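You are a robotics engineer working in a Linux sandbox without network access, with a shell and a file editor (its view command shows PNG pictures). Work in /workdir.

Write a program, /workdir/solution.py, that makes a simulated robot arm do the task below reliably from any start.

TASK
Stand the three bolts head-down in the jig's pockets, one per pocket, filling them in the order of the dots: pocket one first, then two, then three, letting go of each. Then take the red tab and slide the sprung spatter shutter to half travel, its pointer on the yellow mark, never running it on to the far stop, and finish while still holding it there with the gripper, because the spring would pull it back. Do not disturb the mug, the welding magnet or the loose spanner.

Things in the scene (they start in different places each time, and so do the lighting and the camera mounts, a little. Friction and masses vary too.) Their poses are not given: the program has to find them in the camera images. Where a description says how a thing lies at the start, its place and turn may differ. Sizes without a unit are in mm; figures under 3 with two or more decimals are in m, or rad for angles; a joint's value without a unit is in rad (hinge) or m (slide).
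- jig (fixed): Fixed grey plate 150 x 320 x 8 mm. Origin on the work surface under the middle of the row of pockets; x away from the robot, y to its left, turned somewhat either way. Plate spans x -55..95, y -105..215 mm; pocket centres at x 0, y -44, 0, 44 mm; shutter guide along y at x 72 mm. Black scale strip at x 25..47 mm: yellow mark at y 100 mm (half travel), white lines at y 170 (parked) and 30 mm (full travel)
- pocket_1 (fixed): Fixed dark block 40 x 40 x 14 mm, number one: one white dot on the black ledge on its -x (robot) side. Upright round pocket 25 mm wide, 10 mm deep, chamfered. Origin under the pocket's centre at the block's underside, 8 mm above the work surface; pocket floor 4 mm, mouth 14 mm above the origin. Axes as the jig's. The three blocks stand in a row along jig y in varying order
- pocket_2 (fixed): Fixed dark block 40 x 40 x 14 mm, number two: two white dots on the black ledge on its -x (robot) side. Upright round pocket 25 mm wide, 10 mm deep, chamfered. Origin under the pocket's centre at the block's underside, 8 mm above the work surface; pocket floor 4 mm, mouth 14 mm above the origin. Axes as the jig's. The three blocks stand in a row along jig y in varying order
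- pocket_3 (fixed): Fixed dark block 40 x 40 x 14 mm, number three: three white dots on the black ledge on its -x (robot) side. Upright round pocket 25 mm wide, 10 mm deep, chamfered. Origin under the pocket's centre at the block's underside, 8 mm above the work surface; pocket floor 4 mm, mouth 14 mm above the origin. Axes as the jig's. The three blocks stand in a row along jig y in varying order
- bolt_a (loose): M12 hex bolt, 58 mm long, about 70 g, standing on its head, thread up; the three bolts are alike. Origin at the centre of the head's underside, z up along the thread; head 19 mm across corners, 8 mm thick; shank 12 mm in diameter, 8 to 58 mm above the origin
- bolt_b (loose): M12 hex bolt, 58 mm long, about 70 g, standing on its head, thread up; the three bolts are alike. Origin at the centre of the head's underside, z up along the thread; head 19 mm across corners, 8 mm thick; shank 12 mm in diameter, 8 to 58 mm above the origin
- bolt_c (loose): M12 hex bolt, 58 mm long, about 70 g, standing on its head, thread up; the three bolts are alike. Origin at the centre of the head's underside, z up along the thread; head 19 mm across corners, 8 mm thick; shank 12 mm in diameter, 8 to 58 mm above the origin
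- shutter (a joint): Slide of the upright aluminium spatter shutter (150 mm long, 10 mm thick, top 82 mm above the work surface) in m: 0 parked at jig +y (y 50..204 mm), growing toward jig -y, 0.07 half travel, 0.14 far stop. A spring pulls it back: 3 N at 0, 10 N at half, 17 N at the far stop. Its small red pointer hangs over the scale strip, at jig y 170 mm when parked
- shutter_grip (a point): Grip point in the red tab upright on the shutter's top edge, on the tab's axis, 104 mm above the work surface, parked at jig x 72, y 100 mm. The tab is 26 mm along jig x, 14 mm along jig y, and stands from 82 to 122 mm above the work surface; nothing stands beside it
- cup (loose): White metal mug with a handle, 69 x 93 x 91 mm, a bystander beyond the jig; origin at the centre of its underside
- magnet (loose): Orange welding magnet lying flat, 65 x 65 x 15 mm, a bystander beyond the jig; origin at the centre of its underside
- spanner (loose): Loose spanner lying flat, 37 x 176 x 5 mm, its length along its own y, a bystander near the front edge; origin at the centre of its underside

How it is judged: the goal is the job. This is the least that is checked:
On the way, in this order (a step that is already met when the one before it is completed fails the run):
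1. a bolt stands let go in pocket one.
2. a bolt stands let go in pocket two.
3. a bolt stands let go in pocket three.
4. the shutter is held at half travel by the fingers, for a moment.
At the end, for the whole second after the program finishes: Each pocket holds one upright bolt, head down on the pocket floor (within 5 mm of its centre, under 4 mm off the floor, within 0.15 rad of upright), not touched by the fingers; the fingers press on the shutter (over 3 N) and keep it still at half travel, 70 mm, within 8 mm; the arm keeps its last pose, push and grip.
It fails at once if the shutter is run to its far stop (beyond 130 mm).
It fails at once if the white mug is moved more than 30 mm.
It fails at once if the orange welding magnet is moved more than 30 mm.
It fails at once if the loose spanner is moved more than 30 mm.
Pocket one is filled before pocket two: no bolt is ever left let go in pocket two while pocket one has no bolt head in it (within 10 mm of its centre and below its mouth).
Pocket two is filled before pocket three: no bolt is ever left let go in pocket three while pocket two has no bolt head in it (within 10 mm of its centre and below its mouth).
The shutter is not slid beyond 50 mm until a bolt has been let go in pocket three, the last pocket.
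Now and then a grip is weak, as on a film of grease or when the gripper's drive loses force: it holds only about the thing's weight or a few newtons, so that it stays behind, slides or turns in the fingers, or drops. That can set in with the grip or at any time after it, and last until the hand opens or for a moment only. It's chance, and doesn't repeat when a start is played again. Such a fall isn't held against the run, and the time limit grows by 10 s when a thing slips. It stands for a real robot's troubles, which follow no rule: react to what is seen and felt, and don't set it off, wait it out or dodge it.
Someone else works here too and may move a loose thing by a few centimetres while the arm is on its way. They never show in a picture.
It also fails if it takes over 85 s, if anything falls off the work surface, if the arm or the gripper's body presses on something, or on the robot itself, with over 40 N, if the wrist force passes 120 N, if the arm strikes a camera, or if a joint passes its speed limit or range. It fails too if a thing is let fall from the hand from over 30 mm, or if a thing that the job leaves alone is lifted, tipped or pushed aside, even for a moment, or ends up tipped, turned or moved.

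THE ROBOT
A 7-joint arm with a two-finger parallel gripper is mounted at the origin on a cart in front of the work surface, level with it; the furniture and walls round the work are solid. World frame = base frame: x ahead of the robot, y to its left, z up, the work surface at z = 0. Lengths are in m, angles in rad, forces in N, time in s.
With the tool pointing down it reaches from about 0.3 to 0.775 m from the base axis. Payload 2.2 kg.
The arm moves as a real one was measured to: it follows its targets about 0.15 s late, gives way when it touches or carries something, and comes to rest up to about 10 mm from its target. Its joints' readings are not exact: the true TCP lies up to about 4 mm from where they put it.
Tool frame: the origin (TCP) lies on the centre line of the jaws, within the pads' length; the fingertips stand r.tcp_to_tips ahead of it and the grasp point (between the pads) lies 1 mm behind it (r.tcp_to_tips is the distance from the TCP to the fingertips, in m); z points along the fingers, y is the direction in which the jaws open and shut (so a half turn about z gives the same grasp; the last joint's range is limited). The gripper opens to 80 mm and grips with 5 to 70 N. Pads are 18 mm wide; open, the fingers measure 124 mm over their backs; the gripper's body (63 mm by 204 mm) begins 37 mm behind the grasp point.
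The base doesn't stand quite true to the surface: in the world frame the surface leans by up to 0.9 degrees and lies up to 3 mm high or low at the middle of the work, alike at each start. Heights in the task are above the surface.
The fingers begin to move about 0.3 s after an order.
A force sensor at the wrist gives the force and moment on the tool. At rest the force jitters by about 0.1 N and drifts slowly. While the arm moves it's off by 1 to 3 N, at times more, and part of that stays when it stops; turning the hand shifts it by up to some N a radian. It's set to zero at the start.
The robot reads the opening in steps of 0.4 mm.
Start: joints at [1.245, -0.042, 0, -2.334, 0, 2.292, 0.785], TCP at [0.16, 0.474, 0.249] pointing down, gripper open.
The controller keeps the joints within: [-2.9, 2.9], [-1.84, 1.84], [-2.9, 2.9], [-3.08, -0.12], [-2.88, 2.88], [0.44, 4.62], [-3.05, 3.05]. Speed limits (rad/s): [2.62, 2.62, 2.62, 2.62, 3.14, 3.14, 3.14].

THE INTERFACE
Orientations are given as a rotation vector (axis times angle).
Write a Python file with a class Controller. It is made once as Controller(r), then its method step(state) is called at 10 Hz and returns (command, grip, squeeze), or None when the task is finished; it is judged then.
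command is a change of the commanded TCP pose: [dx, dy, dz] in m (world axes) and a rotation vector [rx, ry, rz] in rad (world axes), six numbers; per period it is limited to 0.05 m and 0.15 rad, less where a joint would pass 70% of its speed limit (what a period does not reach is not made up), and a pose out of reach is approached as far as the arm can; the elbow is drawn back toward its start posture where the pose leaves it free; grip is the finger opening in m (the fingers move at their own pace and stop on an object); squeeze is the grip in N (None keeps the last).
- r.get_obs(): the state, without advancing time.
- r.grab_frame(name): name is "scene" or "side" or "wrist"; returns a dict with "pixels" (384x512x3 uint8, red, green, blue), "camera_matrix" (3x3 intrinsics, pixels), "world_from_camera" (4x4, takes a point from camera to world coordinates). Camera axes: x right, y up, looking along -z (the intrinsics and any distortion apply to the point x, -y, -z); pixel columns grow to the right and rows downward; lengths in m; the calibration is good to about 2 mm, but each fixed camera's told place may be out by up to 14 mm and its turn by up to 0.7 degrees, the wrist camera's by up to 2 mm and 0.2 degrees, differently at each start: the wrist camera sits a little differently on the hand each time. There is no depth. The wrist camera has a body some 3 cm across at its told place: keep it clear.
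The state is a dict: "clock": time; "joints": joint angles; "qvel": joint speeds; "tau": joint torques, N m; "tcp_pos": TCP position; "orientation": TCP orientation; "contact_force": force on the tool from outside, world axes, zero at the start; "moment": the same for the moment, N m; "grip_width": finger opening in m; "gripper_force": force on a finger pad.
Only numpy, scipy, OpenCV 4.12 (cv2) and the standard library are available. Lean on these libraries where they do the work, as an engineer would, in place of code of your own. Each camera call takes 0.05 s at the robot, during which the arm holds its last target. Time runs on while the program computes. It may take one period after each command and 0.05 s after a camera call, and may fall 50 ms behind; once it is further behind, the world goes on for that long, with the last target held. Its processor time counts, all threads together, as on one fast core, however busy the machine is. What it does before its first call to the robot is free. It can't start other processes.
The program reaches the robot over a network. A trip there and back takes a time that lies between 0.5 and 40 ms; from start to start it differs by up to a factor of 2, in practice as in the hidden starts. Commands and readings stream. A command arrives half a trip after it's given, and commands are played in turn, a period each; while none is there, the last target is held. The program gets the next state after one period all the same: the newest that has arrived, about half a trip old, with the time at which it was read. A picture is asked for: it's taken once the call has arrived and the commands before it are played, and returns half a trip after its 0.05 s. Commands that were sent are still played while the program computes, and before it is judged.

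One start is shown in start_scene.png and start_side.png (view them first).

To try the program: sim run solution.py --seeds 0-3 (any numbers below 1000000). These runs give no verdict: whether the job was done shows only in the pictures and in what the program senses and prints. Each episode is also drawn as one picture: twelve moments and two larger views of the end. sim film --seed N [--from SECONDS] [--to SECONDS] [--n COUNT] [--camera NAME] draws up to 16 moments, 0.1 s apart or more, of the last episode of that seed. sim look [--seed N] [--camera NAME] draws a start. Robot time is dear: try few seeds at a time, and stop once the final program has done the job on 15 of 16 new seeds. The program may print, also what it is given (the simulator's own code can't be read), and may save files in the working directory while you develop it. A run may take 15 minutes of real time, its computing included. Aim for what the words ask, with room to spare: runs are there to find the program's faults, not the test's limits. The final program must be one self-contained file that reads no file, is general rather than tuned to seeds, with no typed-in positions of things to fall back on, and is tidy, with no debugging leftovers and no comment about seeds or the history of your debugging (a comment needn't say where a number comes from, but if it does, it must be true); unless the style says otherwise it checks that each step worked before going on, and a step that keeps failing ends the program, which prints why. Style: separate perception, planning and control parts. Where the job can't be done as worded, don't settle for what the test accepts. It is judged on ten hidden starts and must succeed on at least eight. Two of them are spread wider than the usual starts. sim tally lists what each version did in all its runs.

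```bash
cd /workdir; ls -la; sim --help; nproc; python3 -V
```

View /workdir/start_scene.png

View /workdir/start_side.png

```text
total 652
drwxr-xr-x  3 agent agent   4096 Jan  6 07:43 .
drwxr-xr-x 23 root  root    4096 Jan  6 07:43 ..
drwxr-xr-x  2 agent agent   4096 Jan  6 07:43 pics
-rw-r--r--  1 agent agent 320776 Jan  1  1970 start_scene.png
-rw-r--r--  1 agent agent 331420 Jan  1  1970 start_side.png
usage: sim [-h] {run,look,film,tally} ...

positional arguments:
  {run,look,film,tally}

options:
  -h, --help            show this help message and exit
4
Python 3.13.15
```

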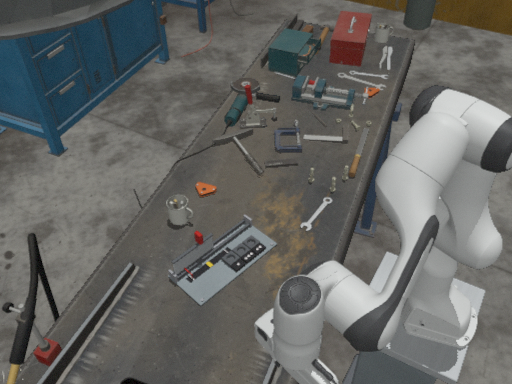

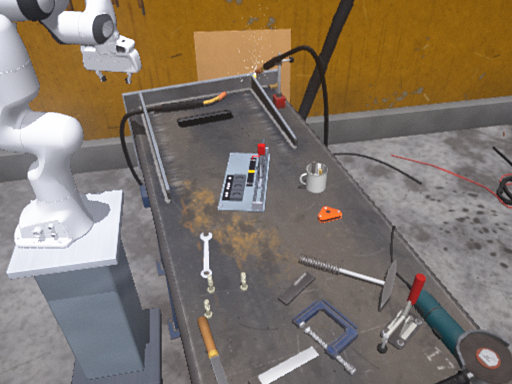

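```bash
cd /workdir; for c in run look film tally; do sim $c --help; done; ls pics; sim look --seed 1 --camera wrist; sim look --seed 2; python3 -c "import matplotlib; print('mpl')"
```

```text
usage: sim run [-h] [--seeds SEEDS] [--film] program

positional arguments:
  program

options:
  -h, --help     show this help message and exit
  --seeds SEEDS
  --film
usage: sim look [-h] [--seed SEED] [--camera CAMERA]

options:
  -h, --help       show this help message and exit
  --seed SEED
  --camera CAMERA
usage: sim film [-h] [--seed SEED] [--from START] [--to STOP] [--n N]
                [--camera CAMERA]

options:
  -h, --help       show this help message and exit
  --seed SEED
  --from START
  --to STOP
  --n N
  --camera CAMERA
usage: sim tally [-h] [program]

positional arguments:
  program

options:
  -h, --help  show this help message and exit
picture: /workdir/pics/look_1.png
picture: /workdir/pics/look_2.png
Traceback (most recent call last):
  File "<string>", line 1, in <module>
    import matplotlib; print('mpl')
    ^^^^^^^^^^^^^^^^^
ModuleNotFoundError: No module named 'matplotlib'
```

View /workdir/pics/look_1.png

View /workdir/pics/look_2.png

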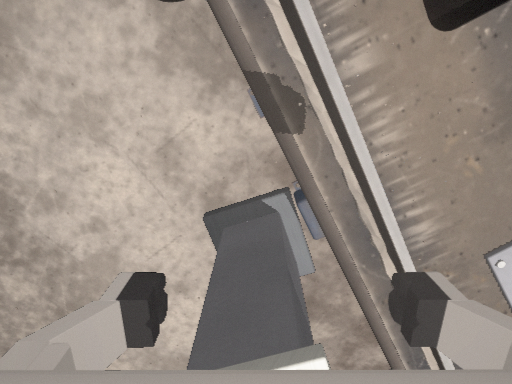

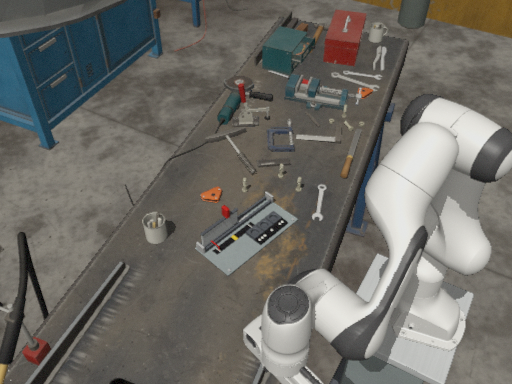

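```bash
mkdir -p /workdir/d; cd /workdir; cat > probe0.py <<'E'
import numpy as np, pickle, time, os
class Controller:
    def __init__(s,r):
        s.r=r
    def step(s,st):
        np.set_printoptions(precision=4,suppress=True)
        print(st, s.r.tcp_to_tips, [a for a in dir(s.r) if not a.startswith('_')])
        d={n:s.r.grab_frame(n) for n in ('scene','side','wrist')}
        for n in d: print(n,d[n]['camera_matrix'],d[n]['world_from_camera'],list(d[n]))
        d['st']=st
        pickle.dump(d,open('/workdir/d/s_%d.pkl'%time.time_ns(),'wb'))
        return None
E
sim run probe0.py --seeds 0-1; ls d pics
```

```text
seed 0: ran (1.47 s)
  peaks (forces smoothed over 0.04 s; joint_speed as a share of its limit): {'wrist_N': 0.04, 'joint_speed': 0.0}
  printed:
    {'clock': 0.0, 'joints': array([ 1.2449, -0.0427,  0.0001, -2.3374, -0.    ,  2.2922,  0.7854]), 'qvel': array([-0.0033, -0.0014, -0.0026,  0.0001,  0.0019,  0.0051,  0.0004]), 'tau': array([  0.3881, -27.0934,   0.3658,  21.3109,   0.466 ,   2.4559,
             0.0399]), 'tcp_pos': array([0.1597, 0.4725, 0.2483]), 'orientation': array([ 2.5512,  1.8308, -0.0032]), 'contact_force': array([0., 0., 0.]), 'moment': array([-0.0016, -0.001 , -0.0024]), 'gripper_force': 0.0, 'grip_width': 0.080514} 0.008 ['Unreachable', 'get_obs', 'grab_frame', 'tcp_to_tips']
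    scene [[511.9722   0.     252.7801]
     [  0.     511.9722 197.2798]
     [  0.       0.       1.    ]] [[-0.8832  0.3134 -0.3489 -0.0336]
     [-0.468  -0.6366  0.6129  0.9055]
     [-0.03    0.7046  0.7089  1.2373]
     [ 0.      0.      0.      1.    ]] ['pixels', 'camera_matrix', 'world_from_camera']
    side [[442.7019   0.     256.2849]
     [  0.     442.7019 194.0958]
     [  0.       0.       1.    ]] [[ 0.9818  0.1276 -0.1407  0.3716]
     [-0.1896  0.6183 -0.7627 -1.0866]
     [-0.0103  0.7755  0.6313  0.9128]
     [ 0.      0.      0.      1.    ]] ['pixels', 'camera_matrix', 'world_from_camera']
    wrist [[301.3282   0.     255.227 ]
     [  0.     301.3282 189.4237]
     [  0.       0.       1.    ]] [[ 0.9473  0.3042  0.1002  0.1715]
     [-0.3203  0.9002  0.295   0.5378]
     [-0.0005 -0.3115  0.9502  0.3321]
     [ 0.      0.      0.      1.    ]] ['pixels', 'camera_matrix', 'world_from_camera']
seed 1: ran (1.46 s)
  peaks (forces smoothed over 0.04 s; joint_speed as a share of its limit): {'wrist_N': 0.04, 'joint_speed': 0.0}
  printed:
    {'clock': 0.0, 'joints': array([ 1.2449, -0.0426,  0.    , -2.3374,  0.    ,  2.2923,  0.7854]), 'qvel': array([-0.0028, -0.0002,  0.0036,  0.0029,  0.0023,  0.0027,  0.0014]), 'tau': array([  0.3887, -27.0895,   0.3677,  21.3156,   0.4696,   2.4575,
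             0.0398]), 'tcp_pos': array([0.1597, 0.4725, 0.2483]), 'orientation': array([ 2.5512,  1.8308, -0.0031]), 'contact_force': array([0., 0., 0.]), 'moment': array([ 0.0024, -0.0054,  0.0016]), 'gripper_force': 0.0, 'grip_width': 0.080514} 0.008 ['Unreachable', 'get_obs', 'grab_frame', 'tcp_to_tips']
    scene [[511.9722   0.     252.7801]
     [  0.     511.9722 197.2798]
     [  0.       0.       1.    ]] [[-0.86    0.3486 -0.3728 -0.0139]
     [-0.51   -0.6147  0.6018  0.9262]
     [-0.0194  0.7076  0.7064  1.2326]
     [ 0.      0.      0.      1.    ]] ['pixels', 'camera_matrix', 'world_from_camera']
    side [[442.7019   0.     256.2849]
     [  0.     442.7019 194.0958]
     [  0.       0.       1.    ]] [[ 0.9851  0.111  -0.1317  0.3891]
     [-0.1722  0.649  -0.7411 -1.0824]
     [ 0.0032  0.7527  0.6584  0.9372]
     [ 0.      0.      0.      1.    ]] ['pixels', 'camera_matrix', 'world_from_camera']
    wrist [[301.3282   0.     255.227 ]
     [  0.     301.3282 189.4237]
     [  0.       0.       1.    ]] [[ 0.9473  0.3042  0.1002  0.1715]
     [-0.3203  0.9002  0.295   0.5378]
     [-0.0005 -0.3115  0.9502  0.3321]
     [ 0.      0.      0.      1.    ]] ['pixels', 'camera_matrix', 'world_from_camera']
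2 run
d:
s_1799221484277419397.pkl
s_1799221485018216766.pkl

pics:
look_1.png
look_2.png
```

```bash
cd /workdir; rm d/*; cat > probe1.py <<'E'
import numpy as np, pickle, time, os
from scipy.spatial.transform import Rotation as Rot
def down(yaw): return Rot.from_euler('z',yaw)*Rot.from_rotvec([np.pi,0,0])
class Controller:
    def __init__(s,r):
        s.r=r; s.g=s.run(); s.log=[]; s.fr=[]
    def step(s,st):
        s.st=st
        c=next(s.g,None)
        s.log.append((st,s.p.copy(),s.R.as_rotvec()))
        if c is None: pickle.dump((s.fr,s.log),open('/workdir/d/s_%d.pkl'%time.time_ns(),'wb'))
        return c
    def go(s,p,R,T,w=8):
        p0,R0=s.p.copy(),s.R; n=int(T*10); dr=(R*R0.inv()).as_rotvec(); prev=0
        for i in range(1,n+1):
            u=i/n; u=u*u*(3-2*u); d=u-prev; prev=u
            s.p=s.p+(np.array(p)-p0)*d; s.R=Rot.from_rotvec(dr*d)*s.R
            yield np.r_[(np.array(p)-p0)*d,dr*d],0.08,20
        for i in range(w): yield np.zeros(6),0.08,20
    def snap(s,n):
        f=s.r.grab_frame(n); f['name']=n; f['st']=s.r.get_obs(); s.fr.append(f)
    def run(s):
        s.p=s.st['tcp_pos'].copy(); s.R=Rot.from_rotvec(s.st['orientation'])
        s.snap('scene'); s.snap('side')
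        for p,T in (((.5,.12,.27),2.5),((.5,-.05,.27),1.2),((.48,-.25,.27),1.2),((.48,-.25,.17),1)):
            yield from s.go(p,down(0),T)
            s.snap('wrist'); print(np.round((s.st['tcp_pos']-s.p)*1000,1),np.round((Rot.from_rotvec(s.st['orientation'])*s.R.inv()).as_rotvec(),4),s.st['contact_force'].round(2))
E
sim run probe1.py --seeds 0-5
cat > viz.py <<'E'
import numpy as np,cv2,pickle,glob
def proj(f,P):
    T=np.linalg.inv(f['world_from_camera']);q=(P@T[:3,:3].T+T[:3,3])*[1,-1,-1];u=q@f['camera_matrix'].T;return u[...,:2]/u[...,2:]
def top(f,z=0,res=.002):
    X,Y=np.meshgrid(np.arange(.95,.2,-res),np.arange(.5,-.6,-res),indexing='ij')
    u=proj(f,np.stack([X,Y,X*0+z],-1)).astype('f4')
    im=cv2.remap(f['pixels'],u[...,0],u[...,1],cv2.INTER_LINEAR)
    im[25::50,::4]=255; im[::4,::50]=255
    return im
def save(n,im): cv2.imwrite(n,im[...,::-1])
E
python3 -c "
from viz import *
D=[pickle.load(open(f,'rb'))[0] for f in sorted(glob.glob('d/s_*'))]
t=[top(d[0]) for d in D]; save('a.png',np.vstack([np.hstack(t[:3]),np.hstack(t[3:])]))
save('b.png',np.vstack([np.hstack([f['pixels'] for f in d[2:]]) for d in D[:3]]))
save('c.png',np.vstack([np.hstack([f['pixels'] for f in d[2:]]) for d in D[3:]]))
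"
```

View /workdir/a.png

View /workdir/b.png

View /workdir/c.png

```text
seed 0: ran (10.76 s)
  peaks (forces smoothed over 0.04 s; joint_speed as a share of its limit): {'wrist_N': 1.02, 'joint_speed': 0.16}
  printed:
    [-1.6 -1.1 -0.4] [-0.0057 -0.022   0.0169] [ 1.63 -2.08 -0.06]
    [ 3.8  0.6 -3.3] [-0.0099 -0.0058 -0.013 ] [ 1.75 -1.96  0.03]
    [-1.8  1.5 -0.7] [-0.0209 -0.0124 -0.008 ] [ 1.89 -1.78 -0.06]
    [-3.1  2.6 -0.1] [-0.0022  0.0217 -0.0087] [ 1.94 -2.03  0.08]
seed 1: ran (10.72 s)
  peaks (forces smoothed over 0.04 s; joint_speed as a share of its limit): {'wrist_N': 1.03, 'joint_speed': 0.16}
  printed:
    [-1.6 -1.1 -0.4] [-0.0058 -0.022   0.0169] [-1.65 -0.08  0.08]
    [ 3.8  0.6 -3.3] [-0.0099 -0.0058 -0.013 ] [-1.78  0.08 -0.05]
    [-1.8  1.5 -0.7] [-0.0209 -0.0125 -0.008 ] [-2.09 -0.06  0.21]
    [-3.1  2.6 -0.1] [-0.0021  0.0217 -0.0087] [-1.67 -0.09  0.28]
seed 2: ran (10.72 s)
  peaks (forces smoothed over 0.04 s; joint_speed as a share of its limit): {'wrist_N': 1.02, 'joint_speed': 0.16}
  printed:
    [-1.6 -1.1 -0.4] [-0.0058 -0.022   0.0169] [-0.45 -0.18  0.04]
    [ 3.8  0.6 -3.3] [-0.0099 -0.0058 -0.0131] [-0.5  -0.24 -0.09]
    [-1.8  1.5 -0.7] [-0.0209 -0.0125 -0.008 ] [-0.62 -0.3  -0.14]
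    [-3.1  2.6 -0.2] [-0.0021  0.0217 -0.0087] [-0.62 -0.21 -0.19]
seed 3: ran (10.72 s)
  peaks (forces smoothed over 0.04 s; joint_speed as a share of its limit): {'wrist_N': 1.03, 'joint_speed': 0.16}; upsets: ['bolt_a was moved 25 mm at 6.2 s']
  printed:
    [-1.6 -1.1 -0.4] [-0.0058 -0.0219  0.0169] [ 0.1  -0.84 -0.2 ]
    [ 3.8  0.6 -3.3] [-0.0099 -0.0058 -0.013 ] [ 0.03 -0.63 -0.13]
    [-1.8  1.5 -0.7] [-0.0209 -0.0124 -0.008 ] [-0.03 -0.79 -0.58]
    [-3.1  2.6 -0.1] [-0.0021  0.0217 -0.0087] [-0.29 -0.43 -0.14]
seed 4: ran (10.72 s)
  peaks (forces smoothed over 0.04 s; joint_speed as a share of its limit): {'wrist_N': 1.03, 'joint_speed': 0.16}
  printed:
    [-1.6 -1.1 -0.4] [-0.0058 -0.022   0.0169] [0.25 1.56 0.06]
    [ 3.8  0.6 -3.3] [-0.0099 -0.0057 -0.0131] [ 0.19  1.36 -0.13]
    [-1.8  1.5 -0.7] [-0.0209 -0.0125 -0.008 ] [ 0.3   1.58 -0.27]
    [-3.1  2.6 -0.1] [-0.0021  0.0217 -0.0087] [0.04 1.27 0.24]
seed 5: ran (10.72 s)
  peaks (forces smoothed over 0.04 s; joint_speed as a share of its limit): {'wrist_N': 1.03, 'joint_speed': 0.16}
  printed:
    [-1.6 -1.1 -0.4] [-0.0058 -0.022   0.0169] [ 0.53 -0.5   0.02]
    [ 3.8  0.6 -3.3] [-0.0099 -0.0058 -0.013 ] [ 1.17 -0.02 -0.04]
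    [-1.8  1.5 -0.7] [-0.0209 -0.0125 -0.008 ] [ 0.96 -0.36  0.01]
    [-3.1  2.6 -0.1] [-0.0021  0.0217 -0.0087] [ 1.13 -0.19  0.28]
seed 0 drawn, picture: /workdir/pics/film_8_0.png
seed 1 drawn, picture: /workdir/pics/film_8_1.png
seed 2 drawn, picture: /workdir/pics/film_8_2.png
seed 3 drawn, picture: /workdir/pics/film_8_3.png
seed 4 drawn, picture: /workdir/pics/film_8_4.png
seed 5 drawn, picture: /workdir/pics/film_8_5.png
6 run
```

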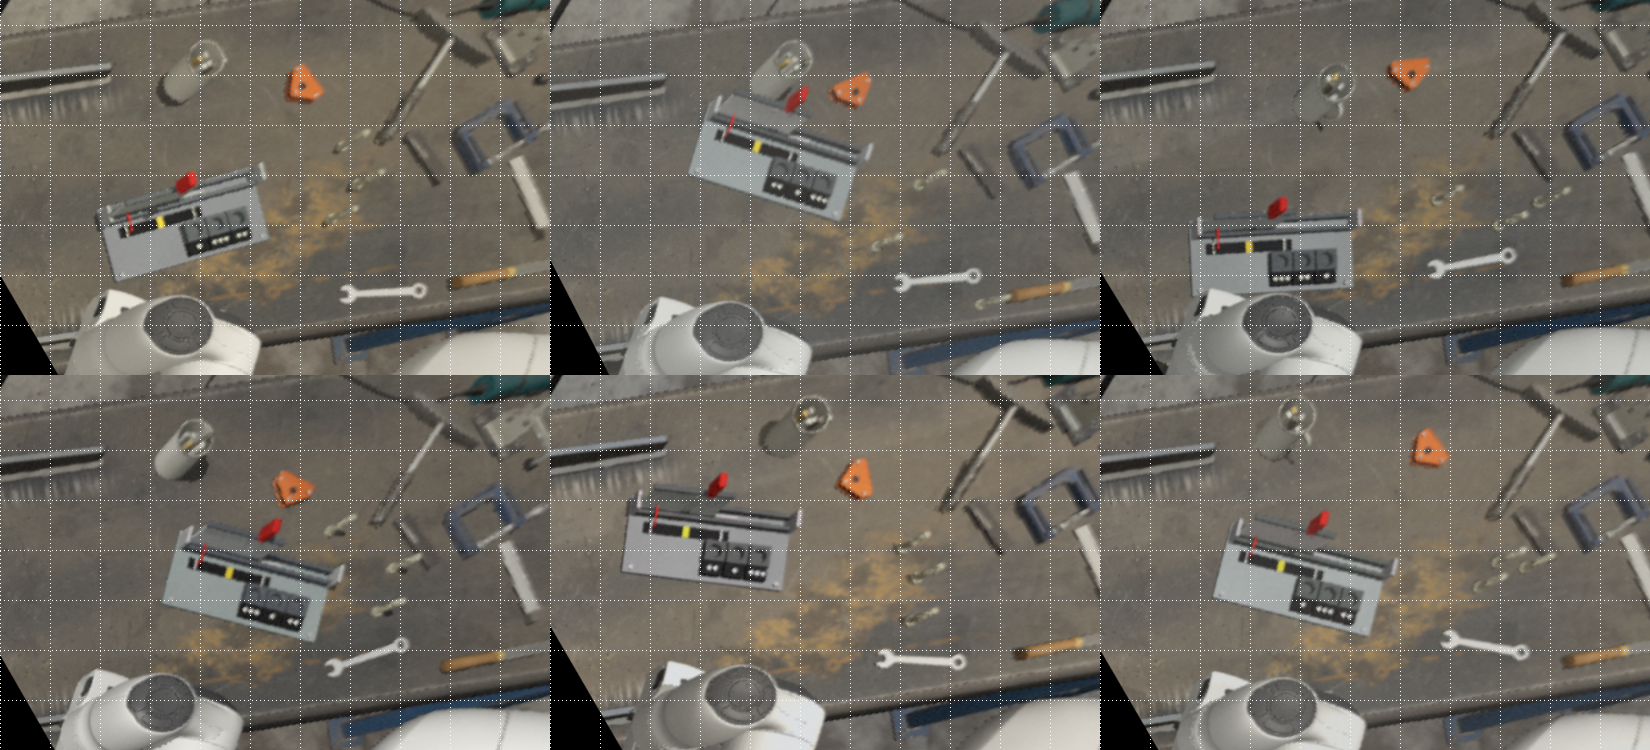

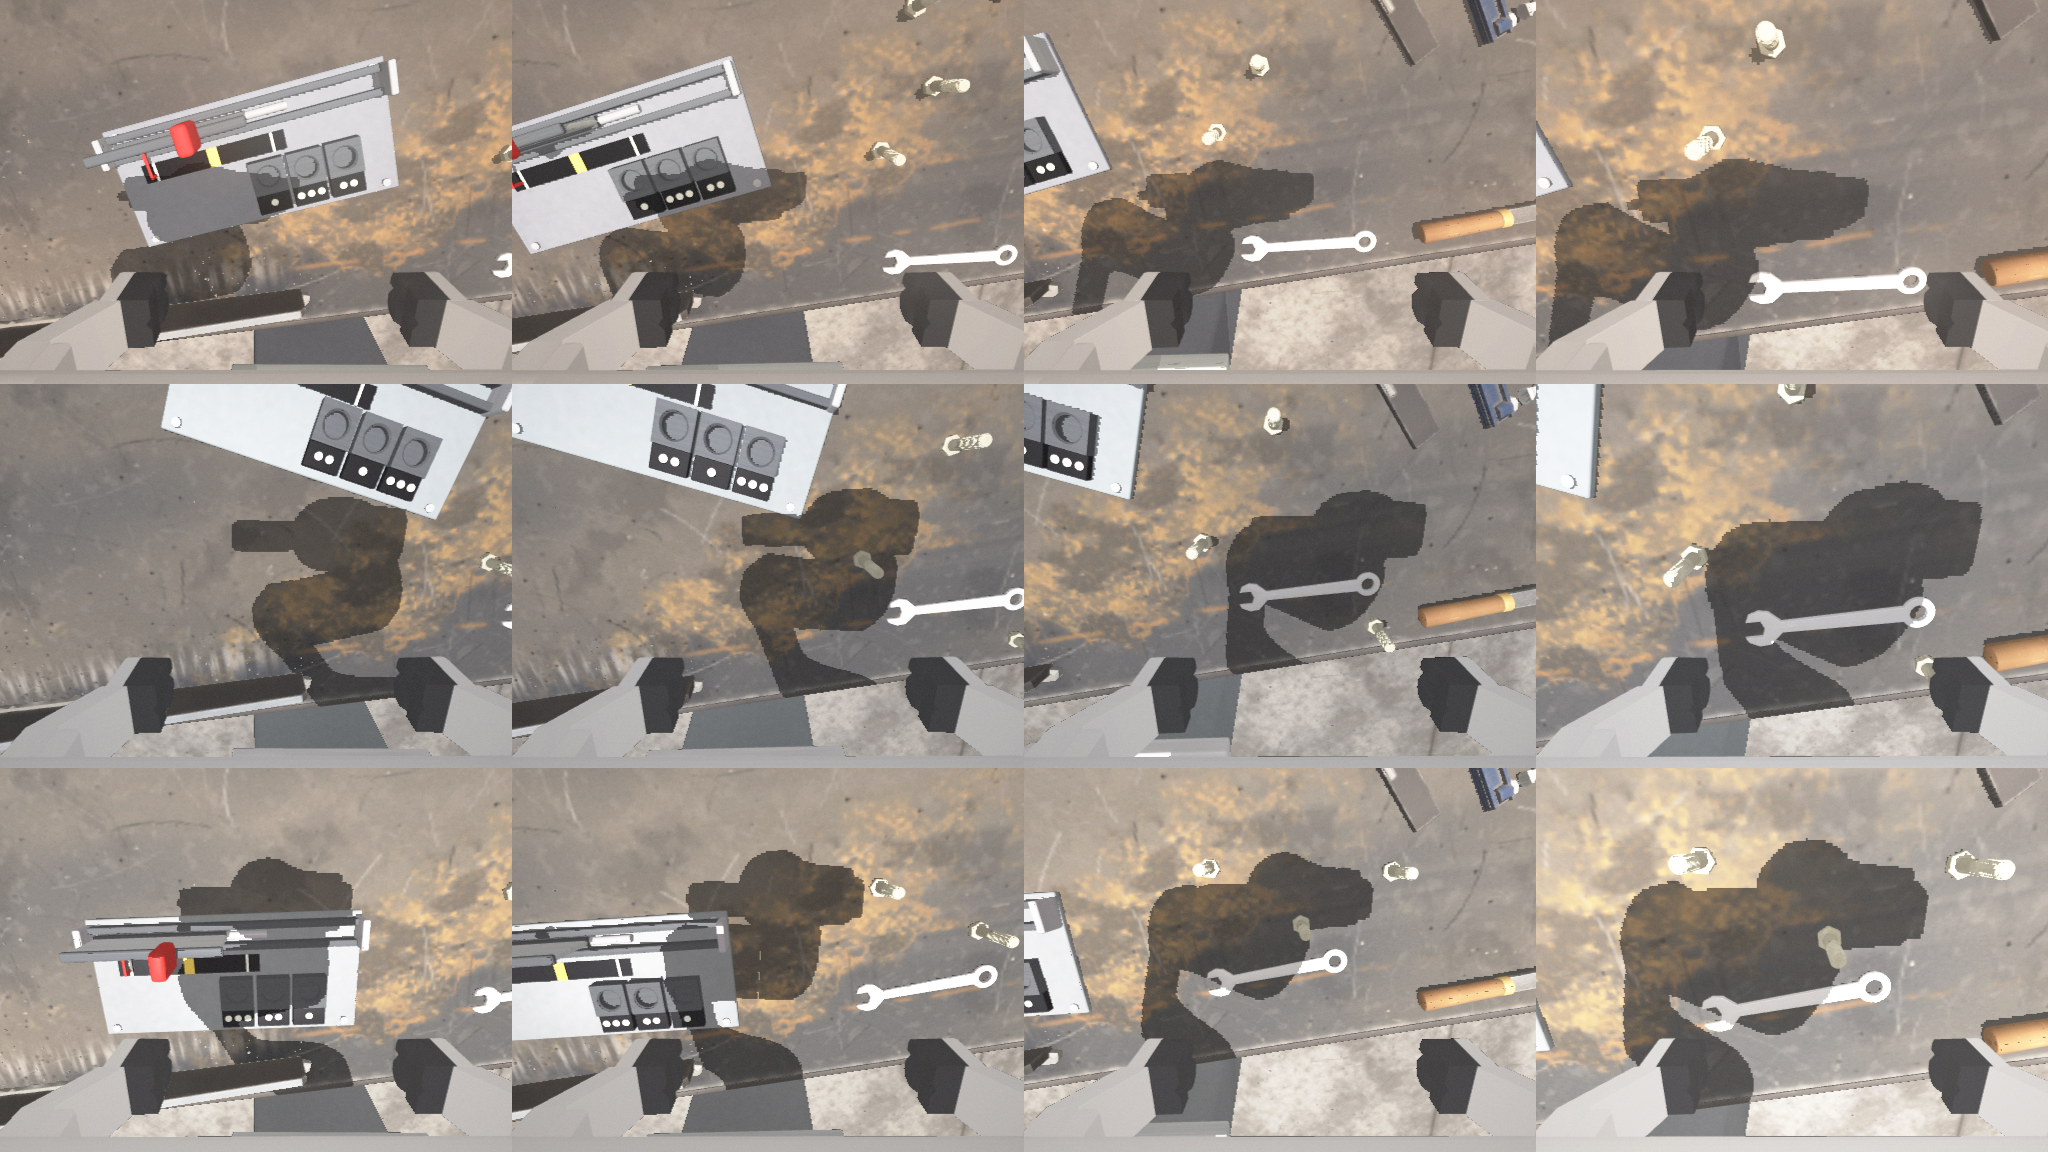

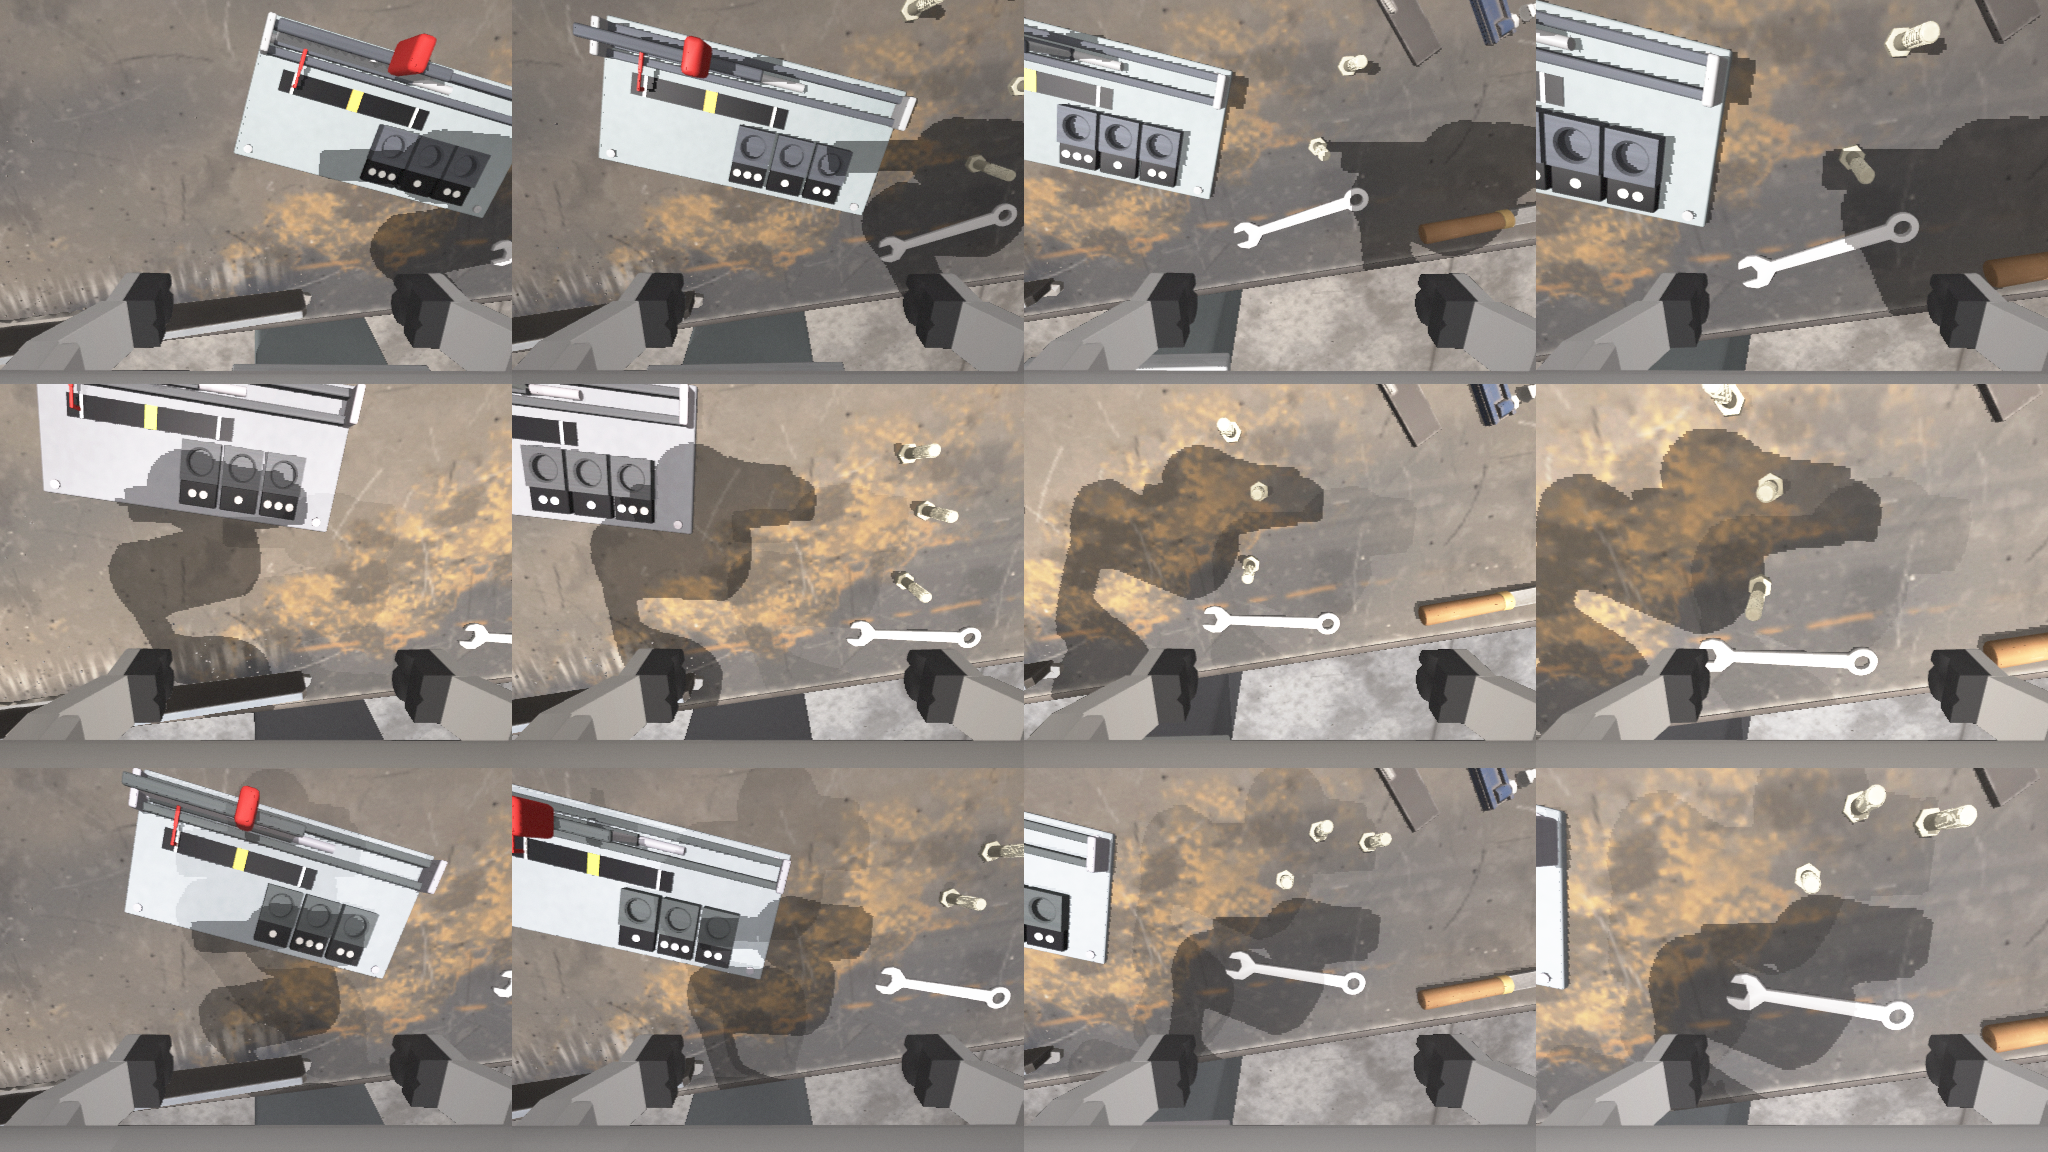

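```bash
cd /workdir; python3 -c "
from viz import *
D=[pickle.load(open(f,'rb'))[0] for f in sorted(glob.glob('d/s_*'))]
def cr(f,x,y,w=128,h=96,k=4): return cv2.resize(f['pixels'][y:y+h,x:x+w],None,fx=k,fy=k,interpolation=cv2.INTER_NEAREST)
r1=[cr(D[0][5],120,100),cr(D[2][5],240,140),cr(D[4][5],170,60),cr(D[5][5],300,0)]
r2=[cr(D[1][3],120,10),cr(D[2][2],210,190),cr(D[3][5],0,110),cr(D[4][2],175,50)]
def ng(f):
    p=cv2.GaussianBlur(f['pixels'].astype('f4'),(0,0),.8)+3; r,g,b=np.log(p).transpose(2,0,1)
    return np.repeat(np.clip(128+1500*(g-.62*r-.38*b),0,255).astype('u1')[...,None],3,2)
r3=[ng(D[i][4]) for i in (0,1,2,4)]
save('b.png',np.vstack([np.hstack(r) for r in (r1,r2,r3)]))
r=[]
for d in D:
  for f in d[:2]:
    u=proj(f,np.array([.5,-.25,0])).astype(int); r.append(cr(f,u[0]-64,u[1]-48,k=4))
save('c.png',np.vstack([np.hstack(r[i:i+4]) for i in (0,4,8)]))
"
```

View /workdir/b.png

View /workdir/c.png

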